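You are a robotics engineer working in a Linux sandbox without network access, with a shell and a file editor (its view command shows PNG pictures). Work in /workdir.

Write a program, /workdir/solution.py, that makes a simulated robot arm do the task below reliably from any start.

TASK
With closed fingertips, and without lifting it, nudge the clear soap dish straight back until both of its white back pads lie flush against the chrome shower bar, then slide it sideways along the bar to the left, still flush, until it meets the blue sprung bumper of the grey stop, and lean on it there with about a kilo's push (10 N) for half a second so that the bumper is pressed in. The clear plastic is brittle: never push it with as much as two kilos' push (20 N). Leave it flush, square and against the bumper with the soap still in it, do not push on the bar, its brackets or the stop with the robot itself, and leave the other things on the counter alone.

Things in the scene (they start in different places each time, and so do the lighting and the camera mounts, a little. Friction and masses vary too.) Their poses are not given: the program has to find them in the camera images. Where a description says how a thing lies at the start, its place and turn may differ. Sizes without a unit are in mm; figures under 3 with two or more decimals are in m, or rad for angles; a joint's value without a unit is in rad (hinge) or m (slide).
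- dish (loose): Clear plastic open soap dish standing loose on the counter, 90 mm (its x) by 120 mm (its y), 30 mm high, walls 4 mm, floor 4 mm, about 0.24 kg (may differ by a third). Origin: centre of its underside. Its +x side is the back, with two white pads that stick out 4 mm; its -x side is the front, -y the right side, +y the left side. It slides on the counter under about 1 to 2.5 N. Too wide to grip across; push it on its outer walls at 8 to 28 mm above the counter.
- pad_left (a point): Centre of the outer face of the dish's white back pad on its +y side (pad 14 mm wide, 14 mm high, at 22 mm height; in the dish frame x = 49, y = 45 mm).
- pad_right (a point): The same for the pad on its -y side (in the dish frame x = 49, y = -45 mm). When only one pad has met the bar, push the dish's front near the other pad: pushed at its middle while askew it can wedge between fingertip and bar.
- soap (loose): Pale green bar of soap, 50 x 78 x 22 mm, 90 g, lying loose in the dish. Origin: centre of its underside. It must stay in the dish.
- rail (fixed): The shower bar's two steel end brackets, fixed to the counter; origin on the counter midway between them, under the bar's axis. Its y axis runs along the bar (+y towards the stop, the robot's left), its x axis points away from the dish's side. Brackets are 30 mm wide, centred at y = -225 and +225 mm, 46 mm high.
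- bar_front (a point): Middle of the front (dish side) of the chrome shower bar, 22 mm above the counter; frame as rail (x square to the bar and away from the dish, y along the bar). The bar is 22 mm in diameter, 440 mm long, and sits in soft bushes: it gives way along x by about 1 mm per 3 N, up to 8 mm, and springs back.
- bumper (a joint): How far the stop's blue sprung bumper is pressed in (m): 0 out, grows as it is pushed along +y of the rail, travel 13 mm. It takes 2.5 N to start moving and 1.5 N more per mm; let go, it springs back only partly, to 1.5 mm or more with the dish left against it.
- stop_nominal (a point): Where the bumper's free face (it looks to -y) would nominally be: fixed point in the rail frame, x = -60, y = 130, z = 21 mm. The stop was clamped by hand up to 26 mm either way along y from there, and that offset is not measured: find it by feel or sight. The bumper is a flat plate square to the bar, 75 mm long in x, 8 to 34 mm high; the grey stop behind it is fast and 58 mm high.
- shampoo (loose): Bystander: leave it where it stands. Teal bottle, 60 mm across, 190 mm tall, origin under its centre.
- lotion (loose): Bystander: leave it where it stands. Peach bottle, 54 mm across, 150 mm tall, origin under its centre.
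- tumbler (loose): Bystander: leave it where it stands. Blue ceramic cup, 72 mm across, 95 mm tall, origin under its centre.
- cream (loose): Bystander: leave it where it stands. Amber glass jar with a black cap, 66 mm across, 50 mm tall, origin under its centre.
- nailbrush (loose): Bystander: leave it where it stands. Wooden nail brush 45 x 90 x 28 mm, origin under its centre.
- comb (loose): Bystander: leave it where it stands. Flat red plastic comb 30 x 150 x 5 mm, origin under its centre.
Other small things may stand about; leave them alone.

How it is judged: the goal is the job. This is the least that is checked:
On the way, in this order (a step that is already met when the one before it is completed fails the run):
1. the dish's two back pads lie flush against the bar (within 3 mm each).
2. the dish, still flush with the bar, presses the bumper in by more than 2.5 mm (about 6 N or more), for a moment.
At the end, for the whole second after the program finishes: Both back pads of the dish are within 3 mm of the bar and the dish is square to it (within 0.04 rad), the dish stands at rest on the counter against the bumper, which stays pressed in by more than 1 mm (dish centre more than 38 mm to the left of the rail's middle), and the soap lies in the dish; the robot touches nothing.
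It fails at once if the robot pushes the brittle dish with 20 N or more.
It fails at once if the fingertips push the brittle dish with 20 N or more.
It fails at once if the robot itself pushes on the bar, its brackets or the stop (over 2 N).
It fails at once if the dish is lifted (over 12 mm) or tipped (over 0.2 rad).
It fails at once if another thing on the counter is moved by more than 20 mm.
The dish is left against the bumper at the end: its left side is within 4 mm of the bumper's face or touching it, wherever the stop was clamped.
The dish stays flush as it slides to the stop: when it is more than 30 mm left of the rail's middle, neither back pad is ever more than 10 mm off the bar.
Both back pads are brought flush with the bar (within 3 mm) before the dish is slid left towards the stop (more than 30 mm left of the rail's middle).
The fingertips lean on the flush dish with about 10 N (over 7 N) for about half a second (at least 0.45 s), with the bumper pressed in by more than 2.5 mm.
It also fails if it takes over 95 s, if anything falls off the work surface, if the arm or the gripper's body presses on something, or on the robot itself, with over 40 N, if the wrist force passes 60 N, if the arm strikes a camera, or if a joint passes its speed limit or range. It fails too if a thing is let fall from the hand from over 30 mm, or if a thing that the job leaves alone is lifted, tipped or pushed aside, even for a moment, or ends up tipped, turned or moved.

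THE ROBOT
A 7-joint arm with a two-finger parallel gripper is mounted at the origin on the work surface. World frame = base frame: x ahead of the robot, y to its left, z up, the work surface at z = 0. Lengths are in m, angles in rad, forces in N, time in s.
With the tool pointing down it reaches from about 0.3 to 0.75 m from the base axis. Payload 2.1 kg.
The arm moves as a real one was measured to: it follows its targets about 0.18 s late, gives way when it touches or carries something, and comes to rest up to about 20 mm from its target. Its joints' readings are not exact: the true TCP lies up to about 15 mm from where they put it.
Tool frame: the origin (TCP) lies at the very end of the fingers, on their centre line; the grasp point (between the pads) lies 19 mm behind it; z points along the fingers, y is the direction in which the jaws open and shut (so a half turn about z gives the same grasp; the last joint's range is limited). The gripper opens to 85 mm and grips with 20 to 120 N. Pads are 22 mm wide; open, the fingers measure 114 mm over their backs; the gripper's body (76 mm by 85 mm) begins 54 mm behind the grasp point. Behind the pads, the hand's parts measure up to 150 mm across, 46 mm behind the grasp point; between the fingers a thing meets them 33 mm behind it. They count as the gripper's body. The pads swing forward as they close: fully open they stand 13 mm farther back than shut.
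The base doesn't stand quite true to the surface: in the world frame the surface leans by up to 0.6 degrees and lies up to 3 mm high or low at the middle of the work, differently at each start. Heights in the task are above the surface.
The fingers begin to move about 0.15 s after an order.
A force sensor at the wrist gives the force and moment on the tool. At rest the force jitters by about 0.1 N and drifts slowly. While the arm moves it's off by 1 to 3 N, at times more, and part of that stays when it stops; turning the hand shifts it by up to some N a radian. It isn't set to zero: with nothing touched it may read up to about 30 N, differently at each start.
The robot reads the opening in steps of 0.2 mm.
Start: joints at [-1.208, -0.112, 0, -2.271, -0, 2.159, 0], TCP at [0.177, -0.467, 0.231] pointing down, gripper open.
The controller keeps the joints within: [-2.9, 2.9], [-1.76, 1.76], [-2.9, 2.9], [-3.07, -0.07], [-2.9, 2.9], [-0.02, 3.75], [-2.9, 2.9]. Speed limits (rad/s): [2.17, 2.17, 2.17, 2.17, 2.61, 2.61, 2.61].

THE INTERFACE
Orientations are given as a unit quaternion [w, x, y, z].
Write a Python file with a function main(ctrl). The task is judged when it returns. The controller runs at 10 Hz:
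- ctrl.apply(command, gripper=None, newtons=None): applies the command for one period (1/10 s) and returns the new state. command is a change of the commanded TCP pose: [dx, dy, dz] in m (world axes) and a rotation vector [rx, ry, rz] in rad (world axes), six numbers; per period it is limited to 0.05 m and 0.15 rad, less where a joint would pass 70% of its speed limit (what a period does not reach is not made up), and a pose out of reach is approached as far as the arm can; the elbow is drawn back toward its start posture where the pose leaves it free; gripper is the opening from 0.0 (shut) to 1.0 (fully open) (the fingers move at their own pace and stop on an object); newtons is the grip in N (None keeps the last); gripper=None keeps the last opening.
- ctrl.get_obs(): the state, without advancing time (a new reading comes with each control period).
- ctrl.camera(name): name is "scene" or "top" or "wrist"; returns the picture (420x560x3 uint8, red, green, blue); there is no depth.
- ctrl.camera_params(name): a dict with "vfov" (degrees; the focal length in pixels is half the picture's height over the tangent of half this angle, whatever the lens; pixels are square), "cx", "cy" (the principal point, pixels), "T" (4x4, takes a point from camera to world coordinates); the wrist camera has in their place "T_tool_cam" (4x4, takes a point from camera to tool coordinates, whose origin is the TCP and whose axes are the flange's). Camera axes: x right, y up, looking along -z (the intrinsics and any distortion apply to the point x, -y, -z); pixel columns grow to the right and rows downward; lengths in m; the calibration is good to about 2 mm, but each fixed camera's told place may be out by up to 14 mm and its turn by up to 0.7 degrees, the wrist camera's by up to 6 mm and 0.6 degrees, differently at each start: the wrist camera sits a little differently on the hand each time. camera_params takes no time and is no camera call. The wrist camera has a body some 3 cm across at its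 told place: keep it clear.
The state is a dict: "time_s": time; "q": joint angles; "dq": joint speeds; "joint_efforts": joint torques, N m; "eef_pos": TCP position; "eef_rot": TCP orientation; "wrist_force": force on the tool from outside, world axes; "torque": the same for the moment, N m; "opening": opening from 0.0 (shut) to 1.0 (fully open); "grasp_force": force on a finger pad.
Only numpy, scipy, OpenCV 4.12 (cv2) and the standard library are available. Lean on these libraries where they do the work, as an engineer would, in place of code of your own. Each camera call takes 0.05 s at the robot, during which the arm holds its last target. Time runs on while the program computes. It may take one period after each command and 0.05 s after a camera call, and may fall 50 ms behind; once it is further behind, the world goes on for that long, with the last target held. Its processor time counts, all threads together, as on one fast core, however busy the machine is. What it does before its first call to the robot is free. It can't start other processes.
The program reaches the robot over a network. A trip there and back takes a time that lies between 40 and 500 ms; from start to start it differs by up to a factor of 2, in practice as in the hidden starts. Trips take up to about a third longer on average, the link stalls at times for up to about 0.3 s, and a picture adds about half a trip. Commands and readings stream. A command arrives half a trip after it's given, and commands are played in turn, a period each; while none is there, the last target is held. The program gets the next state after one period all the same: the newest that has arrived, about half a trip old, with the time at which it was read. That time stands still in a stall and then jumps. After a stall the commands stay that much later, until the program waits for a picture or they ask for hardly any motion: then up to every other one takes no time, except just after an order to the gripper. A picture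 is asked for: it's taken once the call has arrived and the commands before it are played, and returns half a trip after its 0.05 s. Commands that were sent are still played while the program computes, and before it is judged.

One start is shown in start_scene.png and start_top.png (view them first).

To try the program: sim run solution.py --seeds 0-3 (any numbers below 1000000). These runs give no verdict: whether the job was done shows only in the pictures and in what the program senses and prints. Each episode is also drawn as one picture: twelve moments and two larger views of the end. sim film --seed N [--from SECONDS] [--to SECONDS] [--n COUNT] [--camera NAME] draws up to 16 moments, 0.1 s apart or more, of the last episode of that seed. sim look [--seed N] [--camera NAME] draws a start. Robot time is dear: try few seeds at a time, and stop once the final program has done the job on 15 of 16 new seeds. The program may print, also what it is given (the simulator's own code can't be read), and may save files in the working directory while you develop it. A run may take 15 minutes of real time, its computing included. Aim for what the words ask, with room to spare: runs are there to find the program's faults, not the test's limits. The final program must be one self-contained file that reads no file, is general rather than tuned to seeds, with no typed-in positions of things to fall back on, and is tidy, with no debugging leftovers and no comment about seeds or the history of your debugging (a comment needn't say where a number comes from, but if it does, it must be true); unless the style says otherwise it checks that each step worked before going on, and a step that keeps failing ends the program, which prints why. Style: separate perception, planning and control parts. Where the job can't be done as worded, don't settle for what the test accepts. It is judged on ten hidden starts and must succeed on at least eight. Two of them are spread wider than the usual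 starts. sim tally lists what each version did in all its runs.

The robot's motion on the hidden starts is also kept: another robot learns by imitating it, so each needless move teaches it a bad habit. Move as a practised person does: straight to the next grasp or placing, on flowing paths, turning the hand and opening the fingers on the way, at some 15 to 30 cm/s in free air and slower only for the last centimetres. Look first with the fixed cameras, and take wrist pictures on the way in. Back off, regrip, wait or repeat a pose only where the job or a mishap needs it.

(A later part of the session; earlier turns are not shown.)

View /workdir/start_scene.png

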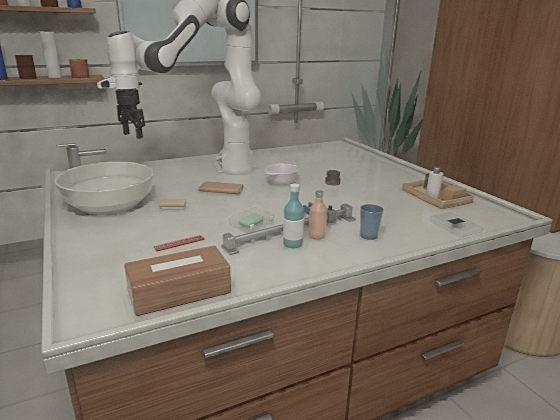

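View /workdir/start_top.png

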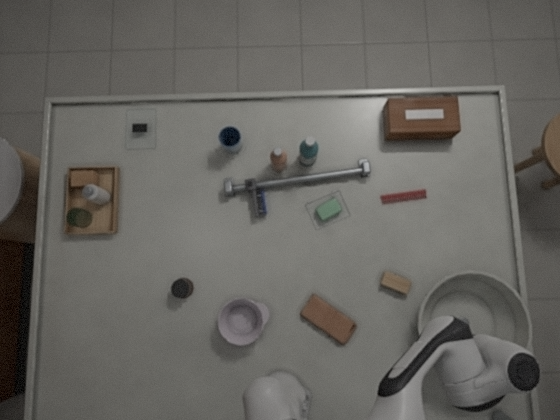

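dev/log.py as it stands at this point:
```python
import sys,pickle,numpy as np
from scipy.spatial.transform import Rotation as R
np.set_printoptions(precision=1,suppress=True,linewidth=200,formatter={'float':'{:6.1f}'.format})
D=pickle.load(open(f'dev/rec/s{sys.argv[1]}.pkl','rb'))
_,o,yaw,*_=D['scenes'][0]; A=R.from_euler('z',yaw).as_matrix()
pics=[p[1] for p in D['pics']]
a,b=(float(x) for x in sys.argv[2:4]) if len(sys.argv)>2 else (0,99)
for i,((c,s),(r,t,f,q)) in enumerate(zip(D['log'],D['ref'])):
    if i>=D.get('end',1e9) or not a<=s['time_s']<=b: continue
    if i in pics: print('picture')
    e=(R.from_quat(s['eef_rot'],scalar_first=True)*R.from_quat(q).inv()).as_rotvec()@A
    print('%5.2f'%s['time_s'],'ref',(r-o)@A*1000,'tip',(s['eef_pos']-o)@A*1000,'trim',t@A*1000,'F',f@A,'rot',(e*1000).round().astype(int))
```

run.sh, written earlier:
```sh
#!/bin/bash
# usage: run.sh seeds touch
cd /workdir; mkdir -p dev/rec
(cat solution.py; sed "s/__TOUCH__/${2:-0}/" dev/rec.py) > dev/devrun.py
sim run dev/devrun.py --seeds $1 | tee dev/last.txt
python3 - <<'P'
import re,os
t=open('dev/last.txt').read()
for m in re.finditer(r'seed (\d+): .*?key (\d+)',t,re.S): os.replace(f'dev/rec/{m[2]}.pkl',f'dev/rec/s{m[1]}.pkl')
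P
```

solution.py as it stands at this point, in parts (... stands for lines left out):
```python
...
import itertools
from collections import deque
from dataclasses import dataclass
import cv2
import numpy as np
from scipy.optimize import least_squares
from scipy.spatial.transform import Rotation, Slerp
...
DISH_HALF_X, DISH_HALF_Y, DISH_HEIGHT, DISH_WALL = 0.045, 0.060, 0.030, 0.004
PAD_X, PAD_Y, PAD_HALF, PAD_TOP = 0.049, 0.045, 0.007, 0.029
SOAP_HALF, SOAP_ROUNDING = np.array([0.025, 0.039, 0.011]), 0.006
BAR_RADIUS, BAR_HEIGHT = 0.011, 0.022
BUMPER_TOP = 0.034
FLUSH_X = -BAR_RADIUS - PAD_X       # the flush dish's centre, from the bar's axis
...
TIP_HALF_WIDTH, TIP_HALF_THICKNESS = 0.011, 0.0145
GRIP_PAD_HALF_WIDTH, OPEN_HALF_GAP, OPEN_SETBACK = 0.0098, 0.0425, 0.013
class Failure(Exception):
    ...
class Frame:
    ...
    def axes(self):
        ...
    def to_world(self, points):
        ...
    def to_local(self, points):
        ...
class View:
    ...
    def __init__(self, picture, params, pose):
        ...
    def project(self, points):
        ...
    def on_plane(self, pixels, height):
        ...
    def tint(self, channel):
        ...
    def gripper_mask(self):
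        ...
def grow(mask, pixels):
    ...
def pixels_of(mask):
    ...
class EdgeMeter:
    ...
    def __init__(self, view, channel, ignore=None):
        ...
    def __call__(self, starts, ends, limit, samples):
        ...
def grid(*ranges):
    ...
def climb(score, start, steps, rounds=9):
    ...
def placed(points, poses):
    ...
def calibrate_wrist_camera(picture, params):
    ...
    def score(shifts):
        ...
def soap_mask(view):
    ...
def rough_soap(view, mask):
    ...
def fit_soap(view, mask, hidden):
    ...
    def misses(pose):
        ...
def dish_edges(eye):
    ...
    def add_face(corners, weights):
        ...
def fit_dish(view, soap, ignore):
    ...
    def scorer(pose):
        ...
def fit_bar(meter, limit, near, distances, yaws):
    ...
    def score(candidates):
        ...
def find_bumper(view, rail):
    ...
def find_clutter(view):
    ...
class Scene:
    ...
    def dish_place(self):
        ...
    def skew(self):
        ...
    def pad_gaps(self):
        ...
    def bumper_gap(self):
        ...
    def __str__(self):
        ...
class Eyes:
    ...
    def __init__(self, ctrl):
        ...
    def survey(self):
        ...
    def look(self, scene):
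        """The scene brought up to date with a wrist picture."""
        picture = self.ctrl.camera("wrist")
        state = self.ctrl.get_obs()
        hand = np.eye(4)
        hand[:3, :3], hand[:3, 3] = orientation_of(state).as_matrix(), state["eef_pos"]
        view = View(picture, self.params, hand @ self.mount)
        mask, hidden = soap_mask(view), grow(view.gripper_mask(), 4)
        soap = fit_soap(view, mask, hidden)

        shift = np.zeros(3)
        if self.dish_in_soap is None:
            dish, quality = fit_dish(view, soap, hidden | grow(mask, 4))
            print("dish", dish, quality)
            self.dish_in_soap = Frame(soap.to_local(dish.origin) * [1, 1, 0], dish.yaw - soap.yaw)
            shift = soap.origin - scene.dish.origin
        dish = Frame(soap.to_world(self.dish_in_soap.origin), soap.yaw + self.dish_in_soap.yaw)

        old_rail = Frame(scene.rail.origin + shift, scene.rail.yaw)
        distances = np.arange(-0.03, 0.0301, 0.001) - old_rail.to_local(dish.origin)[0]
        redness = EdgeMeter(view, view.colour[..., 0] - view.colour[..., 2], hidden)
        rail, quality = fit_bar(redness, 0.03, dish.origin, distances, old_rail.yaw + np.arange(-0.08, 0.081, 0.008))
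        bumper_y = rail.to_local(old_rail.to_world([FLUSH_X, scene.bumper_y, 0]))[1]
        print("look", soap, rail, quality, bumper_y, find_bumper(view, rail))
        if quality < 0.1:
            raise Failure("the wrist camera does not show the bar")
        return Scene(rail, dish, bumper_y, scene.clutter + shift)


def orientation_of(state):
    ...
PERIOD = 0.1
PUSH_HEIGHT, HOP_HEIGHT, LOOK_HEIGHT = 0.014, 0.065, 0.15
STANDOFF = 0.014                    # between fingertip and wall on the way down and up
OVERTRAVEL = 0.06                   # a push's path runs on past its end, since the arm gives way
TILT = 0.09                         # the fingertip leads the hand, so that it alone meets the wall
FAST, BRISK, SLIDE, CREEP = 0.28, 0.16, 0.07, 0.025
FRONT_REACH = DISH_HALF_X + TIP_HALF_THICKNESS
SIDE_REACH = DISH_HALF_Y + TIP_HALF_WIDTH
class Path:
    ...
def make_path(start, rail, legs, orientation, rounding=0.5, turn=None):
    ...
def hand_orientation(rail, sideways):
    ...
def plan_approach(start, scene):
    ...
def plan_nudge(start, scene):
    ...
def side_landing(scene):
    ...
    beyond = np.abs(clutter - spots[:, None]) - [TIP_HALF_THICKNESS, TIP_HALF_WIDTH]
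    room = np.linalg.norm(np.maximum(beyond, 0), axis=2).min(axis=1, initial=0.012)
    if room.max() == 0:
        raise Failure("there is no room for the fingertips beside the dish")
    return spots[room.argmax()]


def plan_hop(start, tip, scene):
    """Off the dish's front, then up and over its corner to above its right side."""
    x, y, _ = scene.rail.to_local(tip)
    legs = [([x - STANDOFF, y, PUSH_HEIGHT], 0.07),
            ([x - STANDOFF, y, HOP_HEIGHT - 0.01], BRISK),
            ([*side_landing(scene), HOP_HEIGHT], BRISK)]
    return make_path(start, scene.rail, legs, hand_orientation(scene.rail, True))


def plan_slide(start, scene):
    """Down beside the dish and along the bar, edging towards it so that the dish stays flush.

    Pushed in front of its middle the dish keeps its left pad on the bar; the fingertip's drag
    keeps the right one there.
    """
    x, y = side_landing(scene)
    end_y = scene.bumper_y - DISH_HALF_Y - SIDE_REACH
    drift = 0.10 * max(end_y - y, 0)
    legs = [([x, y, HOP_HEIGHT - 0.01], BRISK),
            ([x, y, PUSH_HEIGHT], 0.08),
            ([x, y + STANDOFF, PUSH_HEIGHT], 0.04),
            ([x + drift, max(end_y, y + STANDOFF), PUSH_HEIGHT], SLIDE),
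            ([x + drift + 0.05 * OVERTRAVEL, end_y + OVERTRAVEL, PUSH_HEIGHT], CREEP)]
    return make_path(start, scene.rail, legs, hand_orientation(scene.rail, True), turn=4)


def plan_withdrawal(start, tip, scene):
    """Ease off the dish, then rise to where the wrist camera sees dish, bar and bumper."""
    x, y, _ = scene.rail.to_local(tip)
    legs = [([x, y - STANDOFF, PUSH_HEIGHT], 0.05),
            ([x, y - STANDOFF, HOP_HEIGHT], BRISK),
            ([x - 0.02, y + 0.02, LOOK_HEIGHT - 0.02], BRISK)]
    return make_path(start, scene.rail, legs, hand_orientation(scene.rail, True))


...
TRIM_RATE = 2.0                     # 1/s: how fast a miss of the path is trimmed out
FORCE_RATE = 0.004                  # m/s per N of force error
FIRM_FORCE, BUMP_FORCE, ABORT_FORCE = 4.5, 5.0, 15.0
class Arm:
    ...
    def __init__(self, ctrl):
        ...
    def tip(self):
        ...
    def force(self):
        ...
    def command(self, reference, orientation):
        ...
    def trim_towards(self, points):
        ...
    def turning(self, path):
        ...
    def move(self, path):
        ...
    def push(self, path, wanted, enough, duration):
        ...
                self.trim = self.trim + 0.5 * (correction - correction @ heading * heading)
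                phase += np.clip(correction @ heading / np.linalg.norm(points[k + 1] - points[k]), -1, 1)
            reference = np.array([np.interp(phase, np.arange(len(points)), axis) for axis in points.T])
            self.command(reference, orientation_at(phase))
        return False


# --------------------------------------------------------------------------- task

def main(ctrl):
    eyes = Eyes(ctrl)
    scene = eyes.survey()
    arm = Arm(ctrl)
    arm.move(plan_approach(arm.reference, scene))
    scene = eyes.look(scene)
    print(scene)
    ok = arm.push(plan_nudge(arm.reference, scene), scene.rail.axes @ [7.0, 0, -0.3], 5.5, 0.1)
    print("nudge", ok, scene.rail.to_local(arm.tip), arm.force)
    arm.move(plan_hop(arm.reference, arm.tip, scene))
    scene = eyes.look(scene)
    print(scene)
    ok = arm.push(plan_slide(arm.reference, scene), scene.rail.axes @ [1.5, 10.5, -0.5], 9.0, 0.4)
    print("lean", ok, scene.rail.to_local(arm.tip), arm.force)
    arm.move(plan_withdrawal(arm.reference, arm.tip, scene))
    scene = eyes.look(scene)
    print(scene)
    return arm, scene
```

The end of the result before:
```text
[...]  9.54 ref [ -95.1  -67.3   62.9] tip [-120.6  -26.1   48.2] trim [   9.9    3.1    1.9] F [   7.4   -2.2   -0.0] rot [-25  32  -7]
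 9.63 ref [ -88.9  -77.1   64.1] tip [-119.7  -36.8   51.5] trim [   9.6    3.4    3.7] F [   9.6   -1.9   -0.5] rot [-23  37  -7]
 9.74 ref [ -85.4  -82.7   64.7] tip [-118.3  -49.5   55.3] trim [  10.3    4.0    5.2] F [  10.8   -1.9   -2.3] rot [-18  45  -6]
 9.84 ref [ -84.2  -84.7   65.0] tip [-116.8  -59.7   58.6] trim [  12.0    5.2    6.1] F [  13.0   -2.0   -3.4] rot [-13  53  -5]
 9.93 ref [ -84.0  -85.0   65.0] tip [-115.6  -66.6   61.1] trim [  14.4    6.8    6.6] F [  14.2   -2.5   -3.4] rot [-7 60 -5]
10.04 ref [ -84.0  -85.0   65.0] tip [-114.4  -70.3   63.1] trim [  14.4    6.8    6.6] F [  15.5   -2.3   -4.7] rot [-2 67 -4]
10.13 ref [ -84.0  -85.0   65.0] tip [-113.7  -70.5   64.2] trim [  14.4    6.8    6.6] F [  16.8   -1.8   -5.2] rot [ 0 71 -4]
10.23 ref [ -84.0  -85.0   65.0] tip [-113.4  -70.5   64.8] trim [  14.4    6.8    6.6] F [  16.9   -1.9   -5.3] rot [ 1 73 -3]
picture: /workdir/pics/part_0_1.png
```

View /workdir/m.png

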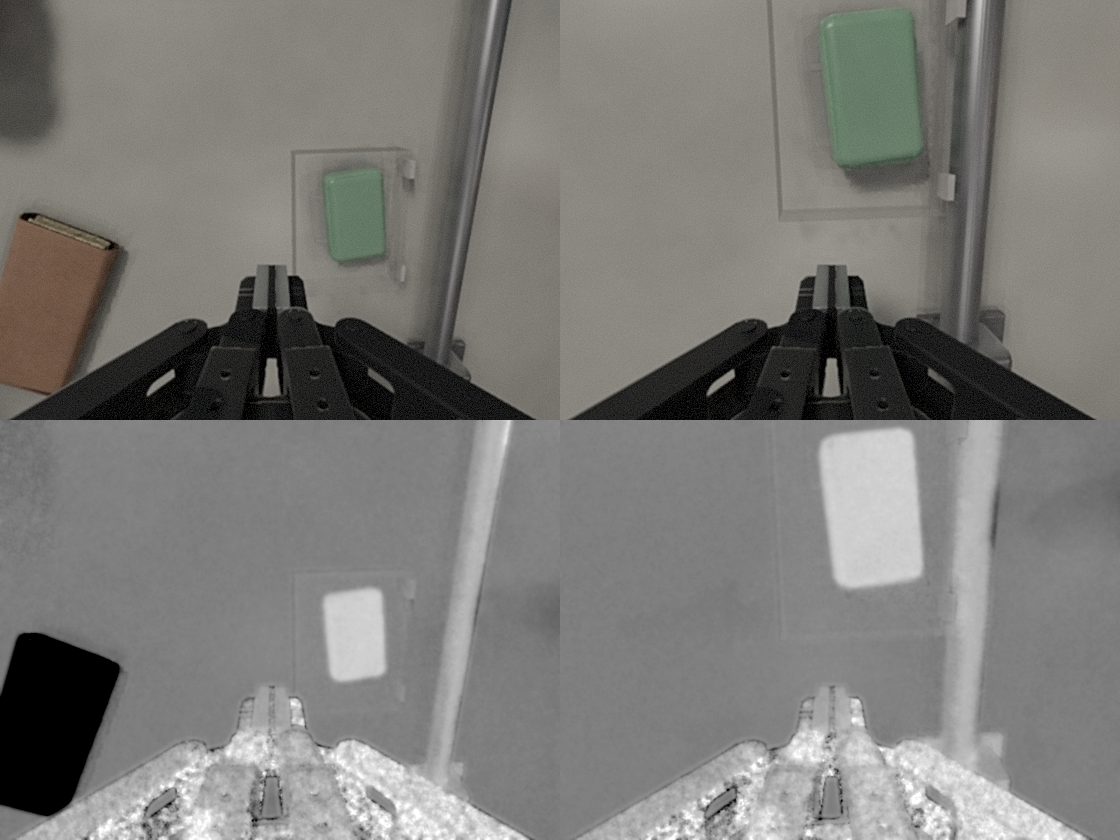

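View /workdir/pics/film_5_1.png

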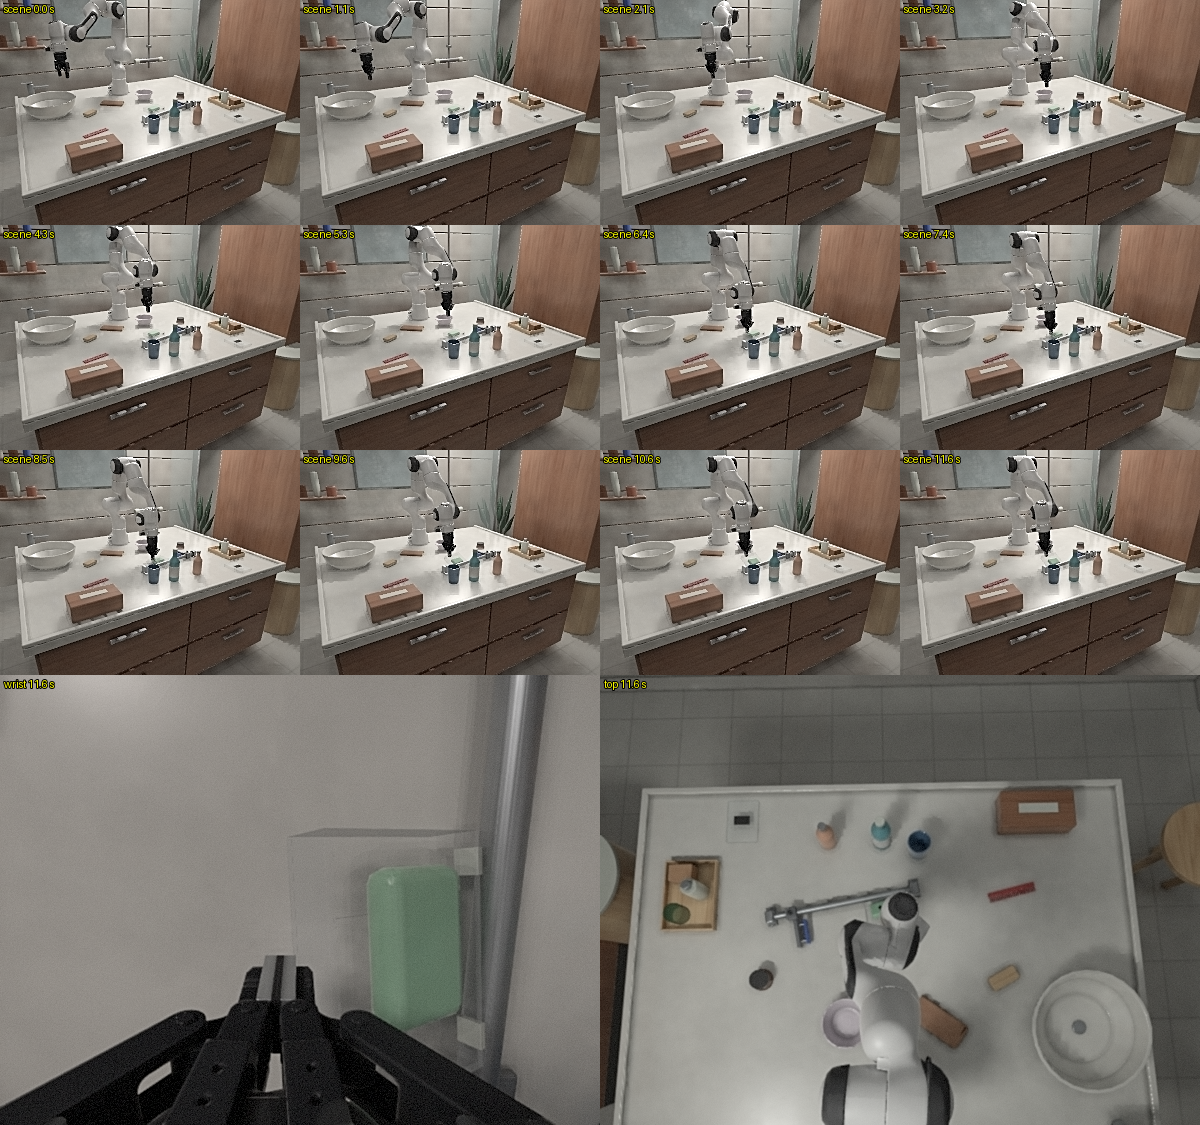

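```bash
cd /workdir; python3 - <<'E'
s=open('solution.py').read()
a=s.index("def plan_hop"); b=s.index("def plan_slide")
s=s[:a]+'''def plan_hop(start, scene):
    """From in front of the dish, up and over its corner to above its right side."""
    x, y, _ = scene.rail.to_local(start)
    legs = [([x, y, HOP_HEIGHT - 0.01], BRISK), ([*side_landing(scene), HOP_HEIGHT], BRISK)]
    return make_path(start, scene.rail, legs, hand_orientation(scene.rail, True))


'''+s[b:]
s=s.replace("drift = 0.10 * max(end_y - y, 0)","drift = 0.025 * max(end_y - y, 0)").replace("x + drift + 0.05 * OVERTRAVEL","x + drift")
a=s.index("def plan_withdrawal"); b=s.index("# --------------------------------------------------------------------------- task")
s=s[:a]+'''def plan_withdrawal(start, scene):
    """Up from beside the dish to where the wrist camera sees dish, bar and bumper."""
    x, y, _ = scene.rail.to_local(start)
    legs = [([x, y, HOP_HEIGHT], BRISK), ([x - 0.01, y + 0.025, LOOK_HEIGHT - 0.02], BRISK)]
    return make_path(start, scene.rail, legs, hand_orientation(scene.rail, True))


# --------------------------------------------------------------------------- control

TRIM_RATE = 2.0                     # m/s per m that the fingertip is off its path
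YIELD_RATE = 0.003                  # m/s per N of force error across a push
PRESS_RATE = 0.004                  # m/s per N of force error along a push
FIRM_FORCE, BUMP_FORCE, ABORT_FORCE = 4.5, 5.0, 15.0


def across(vector, direction):
    return vector - (vector @ direction) * direction


class Arm:
    """Moves the fingertip along paths.

    The command is a reference point on the path plus a trim that makes up for the arm's friction
    and give. Only the miss across the path is trimmed, so the link's delay does not disturb it.
    """

    def __init__(self, ctrl):
        self.ctrl = ctrl
        self.state = ctrl.get_obs()
        self.reference = self.tip.copy()
        self.trim = np.zeros(3)
        self.commanded = self.tip.copy()
        self.orientation = orientation_of(self.state)
        self.fresh, self.speed = True, 0.0
        self.unloaded = deque([self.state["wrist_force"]], maxlen=9)

    @property
    def tip(self):
        return self.state["eef_pos"]

    @property
    def force(self):
        """The force with which the fingertips push."""
        return np.median(self.unloaded, axis=0) - self.state["wrist_force"]

    def command(self, reference, orientation):
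        target = reference + self.trim
        turn = (orientation * self.orientation.inv()).as_rotvec()
        state = self.ctrl.apply(np.append(target - self.commanded, turn), gripper=0.0)
        elapsed = state["time_s"] - self.state["time_s"]
        self.fresh = elapsed > 0
        if self.fresh:
            self.speed = np.linalg.norm(state["eef_pos"] - self.tip) / elapsed
        self.state, self.reference, self.commanded, self.orientation = state, reference, target, orientation

    def miss(self, points):
        """From the fingertip to the nearest part of this stretch of path, square to it."""
        steps = np.diff(points, axis=0)
        lengths = np.linalg.norm(steps, axis=1) + 1e-9
        shares = ((self.tip - points[:-1]) * steps).sum(axis=1) / lengths ** 2
        misses = points[:-1] + shares.clip(0, 1)[:, None] * steps - self.tip
        nearest = np.linalg.norm(misses, axis=1).argmin()
        return across(misses[nearest], steps[nearest] / lengths[nearest])

    def adjust_trim(self, rate):
        if self.fresh:
            self.trim = np.clip(self.trim + rate * PERIOD, -0.02, 0.02)

    def turning(self, path):
        """The hand's orientation as a function of the progress along the path."""
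        slerp = Slerp([0, 1], Rotation.concatenate([self.orientation, path.orientation]))
        return lambda phase: slerp(0.5 - 0.5 * np.cos(np.pi * min(phase / path.turn, 1)))

    def move(self, path):
        """Follow a path through free air and come to rest at its end."""
        orientation_at = self.turning(path)
        for k in range(1, len(path.points)):
            if np.linalg.norm(self.force) > 2 * BUMP_FORCE:
                self.command(self.tip - self.trim, self.orientation)
                raise Failure("the hand met something in free air")
            self.adjust_trim(TRIM_RATE * self.miss(path.points[:k + 1]))
            self.command(path.points[k], orientation_at(k))
        for _ in range(15):
            if self.speed < 0.02 and np.linalg.norm(self.tip - self.reference) < 0.02:
                self.unloaded = deque([self.state["wrist_force"]], maxlen=9)
                return
            self.command(self.reference, self.orientation)
        raise Failure("the arm did not get where it was sent")

    def push(self, path, wanted, enough, duration):
        """Follow a path down and into contact, bear on with the force `wanted`, and let go.

        True if the force along the path's end stayed over `enough` for `duration`.
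        False if the fingertips came down on something, pushed too hard or met nothing.
        """
        points, orientation_at = path.points, self.turning(path)
        heading = points[-1] - points[-4]
        heading /= np.linalg.norm(heading)
        phase, since, landed, done = 0.0, None, False, False
        for _ in range(len(points) + 50):
            force, now, k = self.force, self.state["time_s"], int(phase)
            landed = landed or self.tip[2] < points[-1, 2] + 0.005
            since = (since or now) if force @ heading > enough else None
            done = since is not None and now - since >= duration
            bumped = not landed and -force[2] > BUMP_FORCE
            if done or bumped or np.linalg.norm(force) > ABORT_FORCE or k >= len(points) - 1:
                break

            self.adjust_trim(TRIM_RATE * self.miss(points[:k + 2]))
            if landed:
                self.adjust_trim(YIELD_RATE * across(wanted - force, heading))
            elif self.fresh:
                self.unloaded.append(self.state["wrist_force"])
            if force @ heading < FIRM_FORCE:
                phase += 1
            elif self.fresh:
                advance = PRESS_RATE * PERIOD * (wanted - force) @ heading
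                phase += np.clip(advance / np.linalg.norm(points[k + 1] - points[k]), -1, 1)
            reference = np.array([np.interp(phase, np.arange(len(points)), axis) for axis in points.T])
            self.command(reference, orientation_at(phase))
        self.let_go(heading if landed else np.array([0.0, 0.0, -1.0]))
        return done

    def let_go(self, heading):
        """Back straight off. The fingertips grip the plastic, and would tip the dish if they rose on it."""
        self.trim = across(self.trim, heading)
        self.reference = self.commanded - self.trim
        contact = self.tip
        for _ in range(30):
            if (contact - self.tip) @ heading > 0.005 and self.force @ heading < 2.0:
                return
            to_go = (self.reference - contact) @ heading + STANDOFF + 0.004
            self.adjust_trim(YIELD_RATE * across(-self.force, heading))
            self.command(self.reference - np.clip(to_go, 0.001, 0.08 * PERIOD) * heading, self.orientation)
        raise Failure("the fingertips did not come free")


'''+s[b:]
s=s.replace("plan_hop(arm.reference, arm.tip, scene)","plan_hop(arm.reference, scene)").replace("plan_withdrawal(arm.reference, arm.tip, scene)","plan_withdrawal(arm.reference, scene)")
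s=s.replace('''        if quality < 0.1:
            raise Failure("the wrist''','''        if quality < 0.04:
            raise Failure("the wrist''')
open('solution.py','w').write(s)
E
dev/run.sh 0-1 1; python3 dev/log.py 0 4.5 30
```

```text
seed 0: ran (22.72 s, 0.07 s of it while the program computed)
  peaks (forces smoothed over 0.04 s; joint_speed as a share of its limit): {'wrist_N': 9.97, 'joint_speed': 0.34}
  printed:
    survey Frame(origin=array([ 0.5109, -0.1226,  0.    ]), yaw=np.float64(-0.05961590325147844)) Frame(origin=array([ 0.6143, -0.1425,  0.    ]), yaw=np.float64(-0.1895458221435542)) 0.5931967 0.2146693248950623
    dish Frame(origin=array([ 0.5029, -0.1341,  0.0053]), yaw=np.float64(-0.15095068107053772)) 5.029538664221763
    look Frame(origin=array([ 0.5117, -0.1332, -0.0019]), yaw=np.float64(-0.040814938883037936)) Frame(origin=array([ 0.5991, -0.1514, -0.0019]), yaw=np.float64(-0.17817924499511675)) 0.3115191 0.2165472517890341 None
    pads 38.9 and 36.5 mm from the bar, skew 0.027 rad, 156.5 mm to the bumper
    nudge True [-0.1254 -0.0007  0.0119] [ 0.2892 -0.1456 -0.0685]
    look Frame(origin=array([ 0.5425, -0.1371, -0.0002]), yaw=np.float64(-0.0653174204449847)) Frame(origin=array([ 0.5957, -0.1493, -0.0002]), yaw=np.float64(-0.18327885437011682)) 0.10002074 0.2147470623954736 None
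    pads 3.3 and 2.6 mm from the bar, skew 0.008 rad, 154.7 mm to the bumper
    lean True [-0.0729  0.0878  0.0126] [-0.5465 -0.0455 -0.052 ]
    look Frame(origin=array([0.5747, 0.0248, 0.0016]), yaw=np.float64(-0.0827478735934541)) Frame(origin=array([0.6297, 0.0112, 0.0016]), yaw=np.float64(-0.2018804168701169)) 0.16415794 0.049529419761440305 0.05876300901098278
    pads 5.5 and 4.7 mm from the bar, skew 0.009 rad, -10.5 mm to the bumper
    TOUCH z 0.01037794265841805 vision [np.float64(-0.0019), np.float64(-0.0002), np.float64(0.0016)] [ 1.9125 -0.1056 -3.4036]
    key 75927288
seed 1: ran (23.13 s, 0.06 s of it while the program computed)
  peaks (forces smoothed over 0.04 s; joint_speed as a share of its limit): {'wrist_N': 10.5, 'joint_speed': 0.29}
  printed:
    survey Frame(origin=array([0.4663, 0.0736, 0.    ]), yaw=np.float64(0.1834681505022051)) Frame(origin=array([0.5919, 0.0979, 0.    ]), yaw=np.float64(0.19143257141113362)) 0.77920425 0.16747139350917536
    dish Frame(origin=array([0.4941, 0.0476, 0.0031]), yaw=np.float64(0.22293374715556308)) 5.054926666722166
    look Frame(origin=array([ 0.489 ,  0.0471, -0.0043]), yaw=np.float64(0.1813409737180627)) Frame(origin=array([ 0.6046,  0.071 , -0.0043]), yaw=np.float64(0.20805549621582103)) 0.24447769 0.1668867093196992 0.17219706761603204
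    pads 53.6 and 52.2 mm from the bar, skew 0.015 rad, 106.9 mm to the bumper
    nudge True [-0.1301 -0.0001  0.0121] [ 0.3221 -0.3117  0.0478]
    look Frame(origin=array([ 0.5297,  0.0572, -0.0019]), yaw=np.float64(0.14606251077540572)) Frame(origin=array([ 0.5963,  0.0725, -0.0019]), yaw=np.float64(0.23958088684082096)) 0.05710022 0.16520613479498972 None
    pads 1.1 and 5.8 mm from the bar, skew -0.052 rad, 105.2 mm to the bumper
    lean True [-0.0768  0.044   0.0127] [ 0.3741 -0.5719  0.8651]
    look Frame(origin=array([ 0.5063,  0.172 , -0.0019]), yaw=np.float64(0.09769273174847691)) Frame(origin=array([ 0.5791,  0.1853, -0.0019]), yaw=np.float64(0.19371369934082094)) 0.13024169 0.04826839756831107 0.05924214815515037
    pads 6.6 and 11.5 mm from the bar, skew -0.054 rad, -11.7 mm to the bumper
    TOUCH z 0.008072876677963144 vision [np.float64(-0.0043), np.float64(-0.0019), np.float64(-0.0019)] [ 1.5063 -0.0722 -3.1907]
    key 78221972
seed 0 drawn, picture: /workdir/pics/film_7_0.png
seed 1 drawn, picture: /workdir/pics/film_7_1.png
2 run
 4.52 ref [-171.4   -1.2   34.3] tip [-168.1   -1.2   57.4] trim [   4.0    2.4   -2.8] F [  -0.2    0.1    1.4] rot [ 3 11 12]
 4.62 ref [-171.2   -1.2   25.8] tip [-169.0   -1.0   46.9] trim [   3.3    2.5   -2.8] F [   0.1    0.6    0.9] rot [ 3 12 12]
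 4.72 ref [-170.1   -1.2   19.3] tip [-169.6   -0.5   38.0] trim [   2.8    2.5   -2.8] F [   0.0    0.3    0.4] rot [ 3 12 12]
 4.82 ref [-167.8   -1.2   15.5] tip [-170.3   -0.0   29.8] trim [   2.5    2.3   -2.8] F [  -0.3   -0.0    0.5] rot [ 3 12 12]
 4.92 ref [-164.4   -1.2   14.2] tip [-171.2    0.4   21.7] trim [   2.3    2.1   -2.8] F [  -0.1   -0.3   -0.2] rot [ 3 12 12]
 5.03 ref [-160.5   -1.2   14.0] tip [-172.3    0.7   15.9] trim [   2.4    1.8   -2.7] F [   0.1   -0.1    0.4] rot [ 4 13 12]
 5.12 ref [-156.5   -1.2   14.0] tip [-172.4    0.8   12.7] trim [   3.0    1.4   -2.6] F [   0.9   -0.0    0.4] rot [ 4 14 12]
 5.22 ref [-152.5   -1.2   14.0] tip [-169.9    0.6   11.8] trim [   3.9    1.0   -2.2] F [  -0.1    0.3   -0.2] rot [ 3 13 13]
 5.33 ref [-148.5   -1.2   14.0] tip [-164.5    0.2   12.6] trim [   4.6    0.5   -1.8] F [   0.2   -0.2    0.5] rot [ 2  7 13]
 5.42 ref [-144.5   -1.2   14.0] tip [-159.1   -0.2   13.6] trim [   4.7    0.3   -1.8] F [   0.4   -0.4    0.4] rot [ 1  2 14]
 5.53 ref [-140.5   -1.2   14.0] tip [-153.5   -0.7   14.0] trim [   4.7    0.2   -1.9] F [   0.9    0.1   -1.0] rot [ 0 -3 14]
 5.62 ref [-136.5   -1.2   14.0] tip [-149.9   -1.1   14.0] trim [   4.7    0.1   -1.7] F [   1.7   -0.4   -1.7] rot [ 0 -5 15]
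 5.72 ref [-132.5   -1.2   14.0] tip [-146.1   -1.4   14.0] trim [   4.7    0.2   -1.3] F [   1.0    0.2   -1.2] rot [-1 -6 15]
 5.83 ref [-128.5   -1.2   14.0] tip [-142.0   -1.7   14.1] trim [   4.7    0.2   -1.0] F [   1.1    0.1   -0.9] rot [-2 -6 16]
 5.91 ref [-124.5   -1.2   14.0] tip [-138.8   -1.9   14.2] trim [   4.7    0.2   -0.8] F [   1.0    0.0   -0.9] rot [-3 -5 17]
 6.02 ref [-121.0   -1.2   14.0] tip [-134.5   -2.0   14.2] trim [   4.7    0.3   -0.7] F [   1.3   -0.5   -0.8] rot [-4 -5 18]
 6.12 ref [-117.8   -1.2   14.0] tip [-130.6   -2.2   14.3] trim [   4.7    0.6   -0.6] F [   1.3   -0.3   -0.5] rot [-5 -5 19]
 6.22 ref [-115.1   -1.2   14.0] tip [-126.8   -2.3   14.3] trim [   4.7    0.9   -0.6] F [   1.1    0.7   -1.0] rot [-6 -5 20]
 6.33 ref [-112.6   -1.2   14.0] tip [-123.0   -2.3   14.4] trim [   4.7    0.9   -0.4] F [   1.4    0.3   -1.4] rot [-7 -5 21]
 6.42 ref [-110.1   -1.2   14.0] tip [-121.2   -1.8   14.4] trim [   4.7    1.0   -0.2] F [   3.2   -0.7   -1.8] rot [-7 -2 21]
 6.52 ref [-107.6   -1.2   14.0] tip [-120.3   -1.1   14.4] trim [   4.7    1.4    0.2] F [   4.6    0.5   -3.0] rot [-7  1 21]
 6.62 ref [-106.6   -1.2   14.0] tip [-120.1   -1.2   14.5] trim [   4.7    1.2    0.9] F [   5.1   -0.7   -2.9] rot [-7  6 20]
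 6.71 ref [-105.9   -1.2   14.0] tip [-119.8   -1.2   14.6] trim [   4.7    1.4    1.6] F [   5.6   -0.5   -3.0] rot [-7  9 18]
 6.83 ref [-105.3   -1.2   14.0] tip [-119.7   -1.2   14.7] trim [   4.7    1.5    2.3] F [   5.8   -0.5   -2.8] rot [-7 13 16]
 6.92 ref [-108.6   -1.2   14.0] tip [-119.7   -1.1   14.7] trim [  -0.0    1.6    3.1] F [   6.3   -0.2   -2.5] rot [-7 15 15]
 7.03 ref [-116.6   -1.2   14.0] tip [-119.7   -1.1   14.7] trim [  -0.0    1.7    3.8] F [   5.4   -0.2   -2.6] rot [-7 16 13]
 7.12 ref [-124.6   -1.2   14.0] tip [-119.7   -1.1   14.7] trim [  -0.0    1.8    4.6] F [   5.4   -0.4   -3.5] rot [-6 16 11]
 7.22 ref [-132.6   -1.2   14.0] tip [-120.1   -1.0   14.4] trim [  -0.0    1.9    5.7] F [   2.0   -0.4   -1.9] rot [-5 17  8]
 7.33 ref [-137.7   -1.2   14.0] tip [-122.0   -0.9   13.4] trim [  -0.0    2.0    6.2] F [  -0.8   -0.2   -0.3] rot [-4 18  5]
 7.42 ref [-138.7   -1.2   14.0] tip [-125.4   -0.7   11.9] trim [  -0.0    2.1    6.3] F [   0.3   -0.1   -0.1] rot [-3 19  2]
 7.51 ref [-138.7   -1.2   15.3] tip [-129.9   -0.4   11.2] trim [  -2.7    2.0    6.3] F [  -0.2   -0.4   -0.3] rot [-4 19  0]
 7.61 ref [-138.7   -1.2   20.7] tip [-133.9   -0.3   11.6] trim [  -4.4    1.8    6.3] F [   0.1   -0.1    0.3] rot [-8 19 -2]
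 7.72 ref [-138.4   -1.7   30.8] tip [-137.4   -0.0   12.9] trim [  -5.4    1.6    6.3] F [   0.5   -0.3    0.5] rot [-13  20  -7]
 7.82 ref [-136.7   -4.3   42.7] tip [-138.6   -0.2   15.6] trim [  -5.6    1.4    6.3] F [   0.0   -0.7    0.6] rot [-18  17  -9]
 7.92 ref [-132.6  -10.7   51.8] tip [-137.7   -0.8   21.6] trim [  -5.7    1.2    6.3] F [   0.6   -1.4   -0.2] rot [-24   8 -11]
 8.03 ref [-125.8  -21.0   56.6] tip [-136.4   -2.2   31.8] trim [  -5.9    1.1    6.3] F [   0.0   -0.6    0.8] rot [-29   4 -11]
 8.11 ref [-117.5  -33.7   58.9] tip [-135.8   -5.2   41.1] trim [  -6.2    1.1    6.4] F [  -0.0   -0.6   -0.9] rot [-34   3 -11]
 8.22 ref [-108.8  -47.0   60.5] tip [-134.3  -13.2   51.9] trim [  -6.4    1.4    6.5] F [   1.1   -1.0   -1.1] rot [-37   0 -11]
 8.32 ref [-100.2  -60.2   62.0] tip [-130.2  -24.0   58.9] trim [  -6.0    1.7    6.5] F [   0.1   -0.1   -0.7] rot [-38  -3 -10]
 8.41 ref [ -92.5  -71.9   63.4] tip [-125.3  -35.9   64.0] trim [  -5.1    2.2    6.1] F [   0.2    0.2   -0.8] rot [-39  -4 -11]
 8.51 ref [ -87.2  -80.1   64.4] tip [-118.9  -49.5   68.8] trim [  -3.7    2.9    5.0] F [   0.7   -1.2   -0.6] rot [-37  -5 -11]
 8.62 ref [ -84.6  -84.1   64.9] tip [-109.9  -63.9   72.1] trim [  -1.9    3.9    3.3] F [  -0.3    1.6   -0.2] rot [-33  -6 -12]
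 8.72 ref [ -84.0  -85.0   65.0] tip [-103.0  -72.9   72.5] trim [  -0.1    4.8    1.3] F [  -0.5    0.8   -1.7] rot [-29  -6 -12]
 8.82 ref [ -84.0  -85.0   65.0] tip [ -96.6  -78.9   70.9] trim [  -0.1    4.8    1.3] F [  -0.0    0.4    0.0] rot [-24  -5 -12]
 8.93 ref [ -84.0  -85.0   65.0] tip [ -91.9  -80.9   67.7] trim [  -0.1    4.8    1.3] F [  -0.2    0.2   -1.0] rot [-21  -4 -12]
 9.03 ref [ -84.0  -85.0   65.0] tip [ -90.0  -81.2   64.9] trim [  -0.1    4.8    1.3] F [  -0.2   -0.0   -0.6] rot [-20  -2 -12]
 9.12 ref [ -84.0  -85.0   65.0] tip [ -89.6  -81.3   63.7] trim [  -0.1    4.8    1.3] F [   0.0    0.3   -0.2] rot [-19  -1 -12]
picture
 9.37 ref [ -84.3  -84.8   64.0] tip [ -89.1  -81.4   63.8] trim [   0.7    4.2    0.8] F [  -0.3   -0.2   -0.3] rot [-19  -1 -11]
 9.45 ref [ -85.4  -84.4   60.5] tip [ -89.0  -81.4   63.9] trim [   1.6    3.6    0.5] F [  -0.0   -0.2   -0.3] rot [-19  -1  -9]
 9.57 ref [ -86.8  -83.7   54.0] tip [ -89.1  -81.4   63.7] trim [   2.4    2.9    0.2] F [  -0.1   -0.3   -0.6] rot [-19  -1  -8]
 9.67 ref [ -87.8  -83.2   45.8] tip [ -89.7  -81.1   62.4] trim [   3.2    2.3   -0.1] F [  -0.0    0.4   -0.7] rot [-18   1  -8]
 9.77 ref [ -88.2  -83.1   37.5] tip [ -91.2  -80.5   59.2] trim [   4.1    1.6   -0.5] F [   0.2   -0.4   -0.7] rot [-15   6  -8]
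 9.87 ref [ -88.2  -83.0   29.7] tip [ -93.1  -79.8   53.5] trim [   5.1    0.9   -0.8] F [   0.3   -0.0   -0.2] rot [-12  13  -8]
 9.97 ref [ -88.2  -82.3   22.9] tip [ -93.9  -79.9   45.8] trim [   6.3    0.2   -1.0] F [   1.2   -0.2    0.6] rot [-11  15  -8]
10.07 ref [ -88.2  -80.6   18.3] tip [ -93.9  -80.2   37.0] trim [   7.6   -0.5   -1.0] F [  -0.1   -0.5    0.4] rot [-11  16  -8]
10.17 ref [ -88.1  -77.7   16.2] tip [ -93.3  -80.8   28.4] trim [   8.7   -1.1   -1.1] F [   0.6   -0.7    0.4] rot [-11  17  -8]
10.28 ref [ -88.1  -73.7   15.8] tip [ -92.2  -81.3   20.6] trim [   9.7   -1.5   -1.1] F [   0.3    0.7    0.2] rot [-11  19  -9]
10.36 ref [ -88.0  -68.9   15.8] tip [ -91.2  -81.2   16.4] trim [  10.9   -1.5   -1.3] F [  -0.1    0.7    0.3] rot [-11  20  -9]
10.47 ref [ -87.9  -63.1   15.8] tip [ -89.8  -79.6   13.6] trim [  12.0   -1.3   -1.3] F [  -0.4   -0.3    0.2] rot [-10  20  -6]
10.56 ref [ -87.7  -56.5   15.8] tip [ -88.4  -76.8   13.1] trim [  12.9   -0.9   -0.9] F [  -0.2    0.3   -0.1] rot [-9 19 -1]
10.67 ref [ -87.5  -49.6   15.8] tip [ -86.5  -71.7   13.5] trim [  13.4   -0.9   -0.5] F [  -0.7    0.5   -0.8] rot [-9 18  8]
10.78 ref [ -87.2  -42.6   15.8] tip [ -85.3  -66.2   13.5] trim [  13.8   -0.9    0.1] F [   1.6    2.1   -0.4] rot [-9 17 18]
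10.87 ref [ -87.0  -35.6   15.8] tip [ -84.2  -61.2   13.5] trim [  13.2   -0.8    0.5] F [   1.3    2.0    0.1] rot [-8 18 21]
10.97 ref [ -86.8  -28.6   15.8] tip [ -82.9  -54.7   13.6] trim [  12.5   -0.8    0.7] F [   1.1    1.1    0.2] rot [-7 18 22]
11.07 ref [ -86.6  -21.6   15.8] tip [ -81.5  -47.4   13.7] trim [  11.7   -0.8    1.0] F [   0.9    1.0    0.6] rot [-6 19 22]
11.17 ref [ -86.3  -14.6   15.8] tip [ -79.9  -40.1   13.8] trim [  10.7   -0.8    1.1] F [   2.0    0.9    0.5] rot [-5 18 22]
11.27 ref [ -86.1   -7.6   15.8] tip [ -78.6  -32.8   13.9] trim [   9.1   -0.7    1.1] F [   1.4    1.2   -0.5] rot [-4 18 22]
11.37 ref [ -85.9   -0.6   15.8] tip [ -77.8  -26.0   13.6] trim [   7.5   -0.7    1.5] F [   1.3    1.6   -0.8] rot [-3 17 21]
11.47 ref [ -85.7    6.4   15.8] tip [ -77.2  -19.3   13.1] trim [   5.8   -0.6    2.0] F [   0.9    1.6   -0.2] rot [-3 16 20]
11.57 ref [ -85.4   13.4   15.8] tip [ -76.8  -12.5   12.6] trim [   4.1   -0.5    2.5] F [   0.7    1.2   -1.2] rot [-3 14 20]
11.68 ref [ -85.2   20.4   15.8] tip [ -76.5   -5.8   12.4] trim [   2.5   -0.5    3.3] F [   0.2    3.0   -1.5] rot [-3 12 18]
11.77 ref [ -85.0   27.4   15.8] tip [ -76.8   -0.2   12.4] trim [   1.0   -0.4    4.3] F [  -0.0    2.7   -1.1] rot [-3 11 17]
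11.87 ref [ -84.8   34.4   15.8] tip [ -77.7    6.9   12.5] trim [  -0.4   -0.4    5.1] F [   0.6    2.3   -0.7] rot [-2 11 17]
11.97 ref [ -84.5   41.4   15.8] tip [ -79.1   14.9   12.5] trim [  -1.7   -0.3    5.9] F [  -0.2    1.5    0.3] rot [-1 12 16]
12.07 ref [ -84.3   48.4   15.8] tip [ -80.7   23.3   12.6] trim [  -2.5   -0.3    6.3] F [  -0.5    1.2    0.6] rot [ 0 14 17]
12.17 ref [ -84.1   55.4   15.8] tip [ -82.4   31.6   12.7] trim [  -2.7   -0.3    6.6] F [   0.1    0.9    1.3] rot [ 1 15 17]
12.27 ref [ -83.8   62.4   15.8] tip [ -83.8   39.5   12.8] trim [  -2.8   -0.2    6.7] F [   0.5    0.6    1.0] rot [ 2 17 16]
12.37 ref [ -83.6   69.4   15.8] tip [ -84.6   46.9   13.1] trim [  -2.7   -0.2    6.8] F [   0.1    0.4    1.1] rot [ 3 17 16]
12.47 ref [ -83.4   76.1   15.8] tip [ -85.0   54.0   13.4] trim [  -2.2   -0.2    6.9] F [   0.7    0.0    0.4] rot [ 4 18 15]
12.57 ref [ -83.2   82.0   15.8] tip [ -84.9   61.6   13.7] trim [  -1.8   -0.2    7.1] F [   0.1    0.2    0.6] rot [ 4 18 14]
12.68 ref [ -83.1   86.5   15.8] tip [ -84.9   68.7   13.8] trim [  -1.1   -0.3    7.2] F [   0.3    1.0    0.9] rot [ 5 18 13]
12.77 ref [ -83.1   89.7   15.8] tip [ -84.9   74.7   13.9] trim [  -0.5   -0.3    7.1] F [   0.3    0.7    0.5] rot [ 5 18 13]
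12.87 ref [ -83.1   92.3   15.8] tip [ -85.0   80.5   14.0] trim [   0.1   -0.3    7.2] F [   0.3    0.7    0.7] rot [ 5 18 13]
12.97 ref [ -83.0   94.8   15.8] tip [ -85.2   85.2   14.1] trim [   0.9   -0.3    7.2] F [  -0.4    0.7    0.4] rot [ 5 18 13]
13.07 ref [ -83.0   97.3   15.8] tip [ -85.3   88.1   14.1] trim [   1.8   -0.3    7.2] F [  -0.4    0.4    0.8] rot [ 5 18 13]
13.17 ref [ -83.0   99.8   15.8] tip [ -85.4   90.1   14.2] trim [   2.8   -0.3    7.2] F [   0.3    0.6    0.4] rot [ 5 18 13]
13.27 ref [ -83.0  102.3   15.8] tip [ -85.4   92.0   14.2] trim [   3.7   -0.3    7.2] F [   0.1    2.7    2.1] rot [ 5 18 12]
13.37 ref [ -83.0  104.8   15.8] tip [ -85.4   92.2   14.2] trim [   4.6   -0.3    6.8] F [  -0.1    3.1    1.9] rot [ 3 18 11]
13.47 ref [ -83.0  107.3   15.8] tip [ -85.4   92.5   14.3] trim [   5.5   -0.3    6.3] F [   0.1    4.1    2.1] rot [ 3 18 10]
13.57 ref [ -83.0  109.8   15.8] tip [ -85.3   93.2   14.3] trim [   6.4   -0.3    5.8] F [  -0.5    4.8    2.6] rot [ 2 18  9]
13.67 ref [ -83.0  112.1   15.8] tip [ -85.1   93.8   14.4] trim [   7.4   -0.3    5.2] F [  -0.6    5.4    2.5] rot [ 0 17  8]
13.77 ref [ -82.9  114.2   15.8] tip [ -84.8   94.4   14.5] trim [   8.5   -0.3    4.6] F [  -0.5    6.1    2.2] rot [-1 17  7]
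13.87 ref [ -82.9  115.9   15.8] tip [ -84.2   94.9   14.9] trim [   9.4   -0.3    4.0] F [  -0.4    6.7    2.5] rot [-3 16  6]
13.97 ref [ -82.9  117.4   15.8] tip [ -83.4   95.4   15.3] trim [  10.2   -0.3    3.3] F [  -0.3    7.2    2.4] rot [-4 15  5]
14.07 ref [ -82.9  118.7   15.8] tip [ -82.5   96.0   15.7] trim [  10.9   -0.4    2.5] F [  -0.8    7.3    2.6] rot [-5 14  4]
14.17 ref [ -82.9  120.0   15.8] tip [ -81.6   96.4   15.7] trim [  11.4   -0.4    1.6] F [  -0.8    7.6    2.6] rot [-6 13  4]
14.28 ref [ -82.9  121.2   15.8] tip [ -80.7   96.9   15.0] trim [  11.9   -0.4    0.7] F [  -1.0    8.5    2.7] rot [-7 13  3]
14.37 ref [ -82.9  122.0   15.8] tip [ -79.9   97.3   14.3] trim [  12.2   -0.4   -0.1] F [   0.0    8.9   -0.4] rot [-7 13  3]
14.47 ref [ -82.9  122.6   15.8] tip [ -78.8   97.6   14.4] trim [  12.0   -0.4    0.1] F [  -0.8    9.2    0.4] rot [-8 12  2]
14.57 ref [ -82.9  123.2   15.8] tip [ -77.9   97.9   14.4] trim [  11.9   -0.4    0.1] F [  -1.0    9.5    0.6] rot [-8 10  2]
14.67 ref [ -82.9  123.6   15.8] tip [ -77.4   98.1   14.5] trim [  11.6   -0.4    0.1] F [  -1.0    9.6    1.0] rot [-9 10  2]
14.77 ref [ -82.9  123.9   15.8] tip [ -77.2   98.3   14.5] trim [  11.2   -0.4   -0.1] F [  -1.2    9.5    1.1] rot [-9  9  2]
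14.87 ref [ -82.9  124.3   15.8] tip [ -77.1   98.3   14.5] trim [  10.9   -0.4   -0.3] F [  -0.9    9.6    1.3] rot [-9  9  2]
14.97 ref [ -82.9  116.0   15.8] tip [ -77.1   98.4   14.5] trim [  11.2   -0.1   -0.7] F [  -1.0   10.0    0.8] rot [-9  9  2]
15.07 ref [ -83.0  108.0   15.8] tip [ -77.0   98.4   14.5] trim [  11.5   -0.1   -1.0] F [  -0.7    8.9    0.7] rot [-10   9   1]
15.17 ref [ -83.0  100.0   15.8] tip [ -77.0   98.2   14.5] trim [  11.7   -0.1   -1.2] F [  -0.7    6.3    0.6] rot [-10   9   1]
15.27 ref [ -83.1   92.0   15.8] tip [ -77.0   98.0   14.5] trim [  12.0   -0.1   -1.4] F [  -0.9    3.6    0.5] rot [-10   9   1]
15.37 ref [ -83.1   84.0   15.8] tip [ -76.9   97.0   14.4] trim [  12.2   -0.1   -1.5] F [  -0.5    1.3    0.7] rot [-10   9  -1]
15.47 ref [ -83.1   80.4   15.8] tip [ -76.6   94.1   14.4] trim [  12.4   -0.1   -1.7] F [   0.0   -0.3    0.0] rot [-10   9  -6]
15.57 ref [ -83.1   79.4   15.8] tip [ -76.2   89.7   14.4] trim [  12.4   -0.1   -1.7] F [  -0.5   -0.1   -0.1] rot [-10   8 -10]
15.67 ref [ -83.1   79.4   17.1] tip [ -75.8   83.4   14.2] trim [  11.0   -2.1   -1.7] F [  -0.8    0.1    0.4] rot [-11   8 -11]
15.77 ref [ -83.1   79.4   22.4] tip [ -75.6   78.7   14.1] trim [   9.5   -2.9   -1.7] F [  -0.3    0.4   -0.0] rot [-12   8 -13]
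15.87 ref [ -83.1   79.4   33.1] tip [ -75.4   76.3   14.0] trim [   8.0   -2.8   -1.7] F [   0.0   -0.2    0.1] rot [-12   7 -13]
15.97 ref [ -83.3   79.8   47.7] tip [ -75.3   75.4   14.1] trim [   6.5   -2.2   -1.7] F [  -0.0   -0.2    0.4] rot [-12   7 -13]
16.07 ref [ -83.9   81.4   63.3] tip [ -74.3   75.4   16.1] trim [   4.9   -1.4   -1.7] F [  -0.5    0.2    0.9] rot [-12   4 -13]
16.18 ref [ -85.3   84.8   78.6] tip [ -73.0   75.7   24.1] trim [   3.2   -0.6   -1.7] F [   0.1    0.2    0.8] rot [-11   2 -12]
16.27 ref [ -87.2   89.8   93.5] tip [ -72.0   76.8   37.6] trim [   1.1    0.2   -1.7] F [  -0.5    0.8    1.0] rot [-10   2  -8]
16.37 ref [ -89.4   95.2  107.8] tip [ -71.4   79.0   53.4] trim [  -1.1    0.7   -1.8] F [  -0.8    1.5    0.2] rot [-8  1 -3]
16.40 ref [ -91.2   99.8  119.8] tip [ -71.6   80.0   59.4] trim [  -3.5    0.9   -1.9] F [   0.5    1.2   -0.5] rot [-7  0  0]
16.57 ref [ -92.4  102.8  127.6] tip [ -76.0   87.7   87.9] trim [  -6.0    1.1   -2.0] F [   0.1    0.0   -0.5] rot [-5 -2 14]
16.67 ref [ -92.9  104.1  131.0] tip [ -80.5   93.7  102.5] trim [  -8.0    1.1   -2.3] F [   0.1   -0.5   -1.2] rot [-4 -2 17]
16.76 ref [ -93.0  104.4  131.8] tip [ -85.0   98.8  113.2] trim [  -9.6    0.9   -2.5] F [   0.4   -0.8   -0.8] rot [-4 -3 19]
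16.87 ref [ -93.0  104.4  131.8] tip [ -89.7  102.4  121.4] trim [  -9.6    0.9   -2.5] F [  -0.3   -0.3   -0.8] rot [-4 -5 20]
16.97 ref [ -93.0  104.4  131.8] tip [ -93.1  103.4  124.6] trim [  -9.6    0.9   -2.5] F [   0.4    0.2   -0.5] rot [-5 -6 21]
17.07 ref [ -93.0  104.4  131.8] tip [ -95.5  103.3  124.6] trim [  -9.6    0.9   -2.5] F [   0.0    0.4   -0.3] rot [-5 -4 21]
17.16 ref [ -93.0  104.4  131.8] tip [ -96.7  103.1  123.7] trim [  -9.6    0.9   -2.5] F [   0.3   -0.3   -0.4] rot [-5 -2 21]
```

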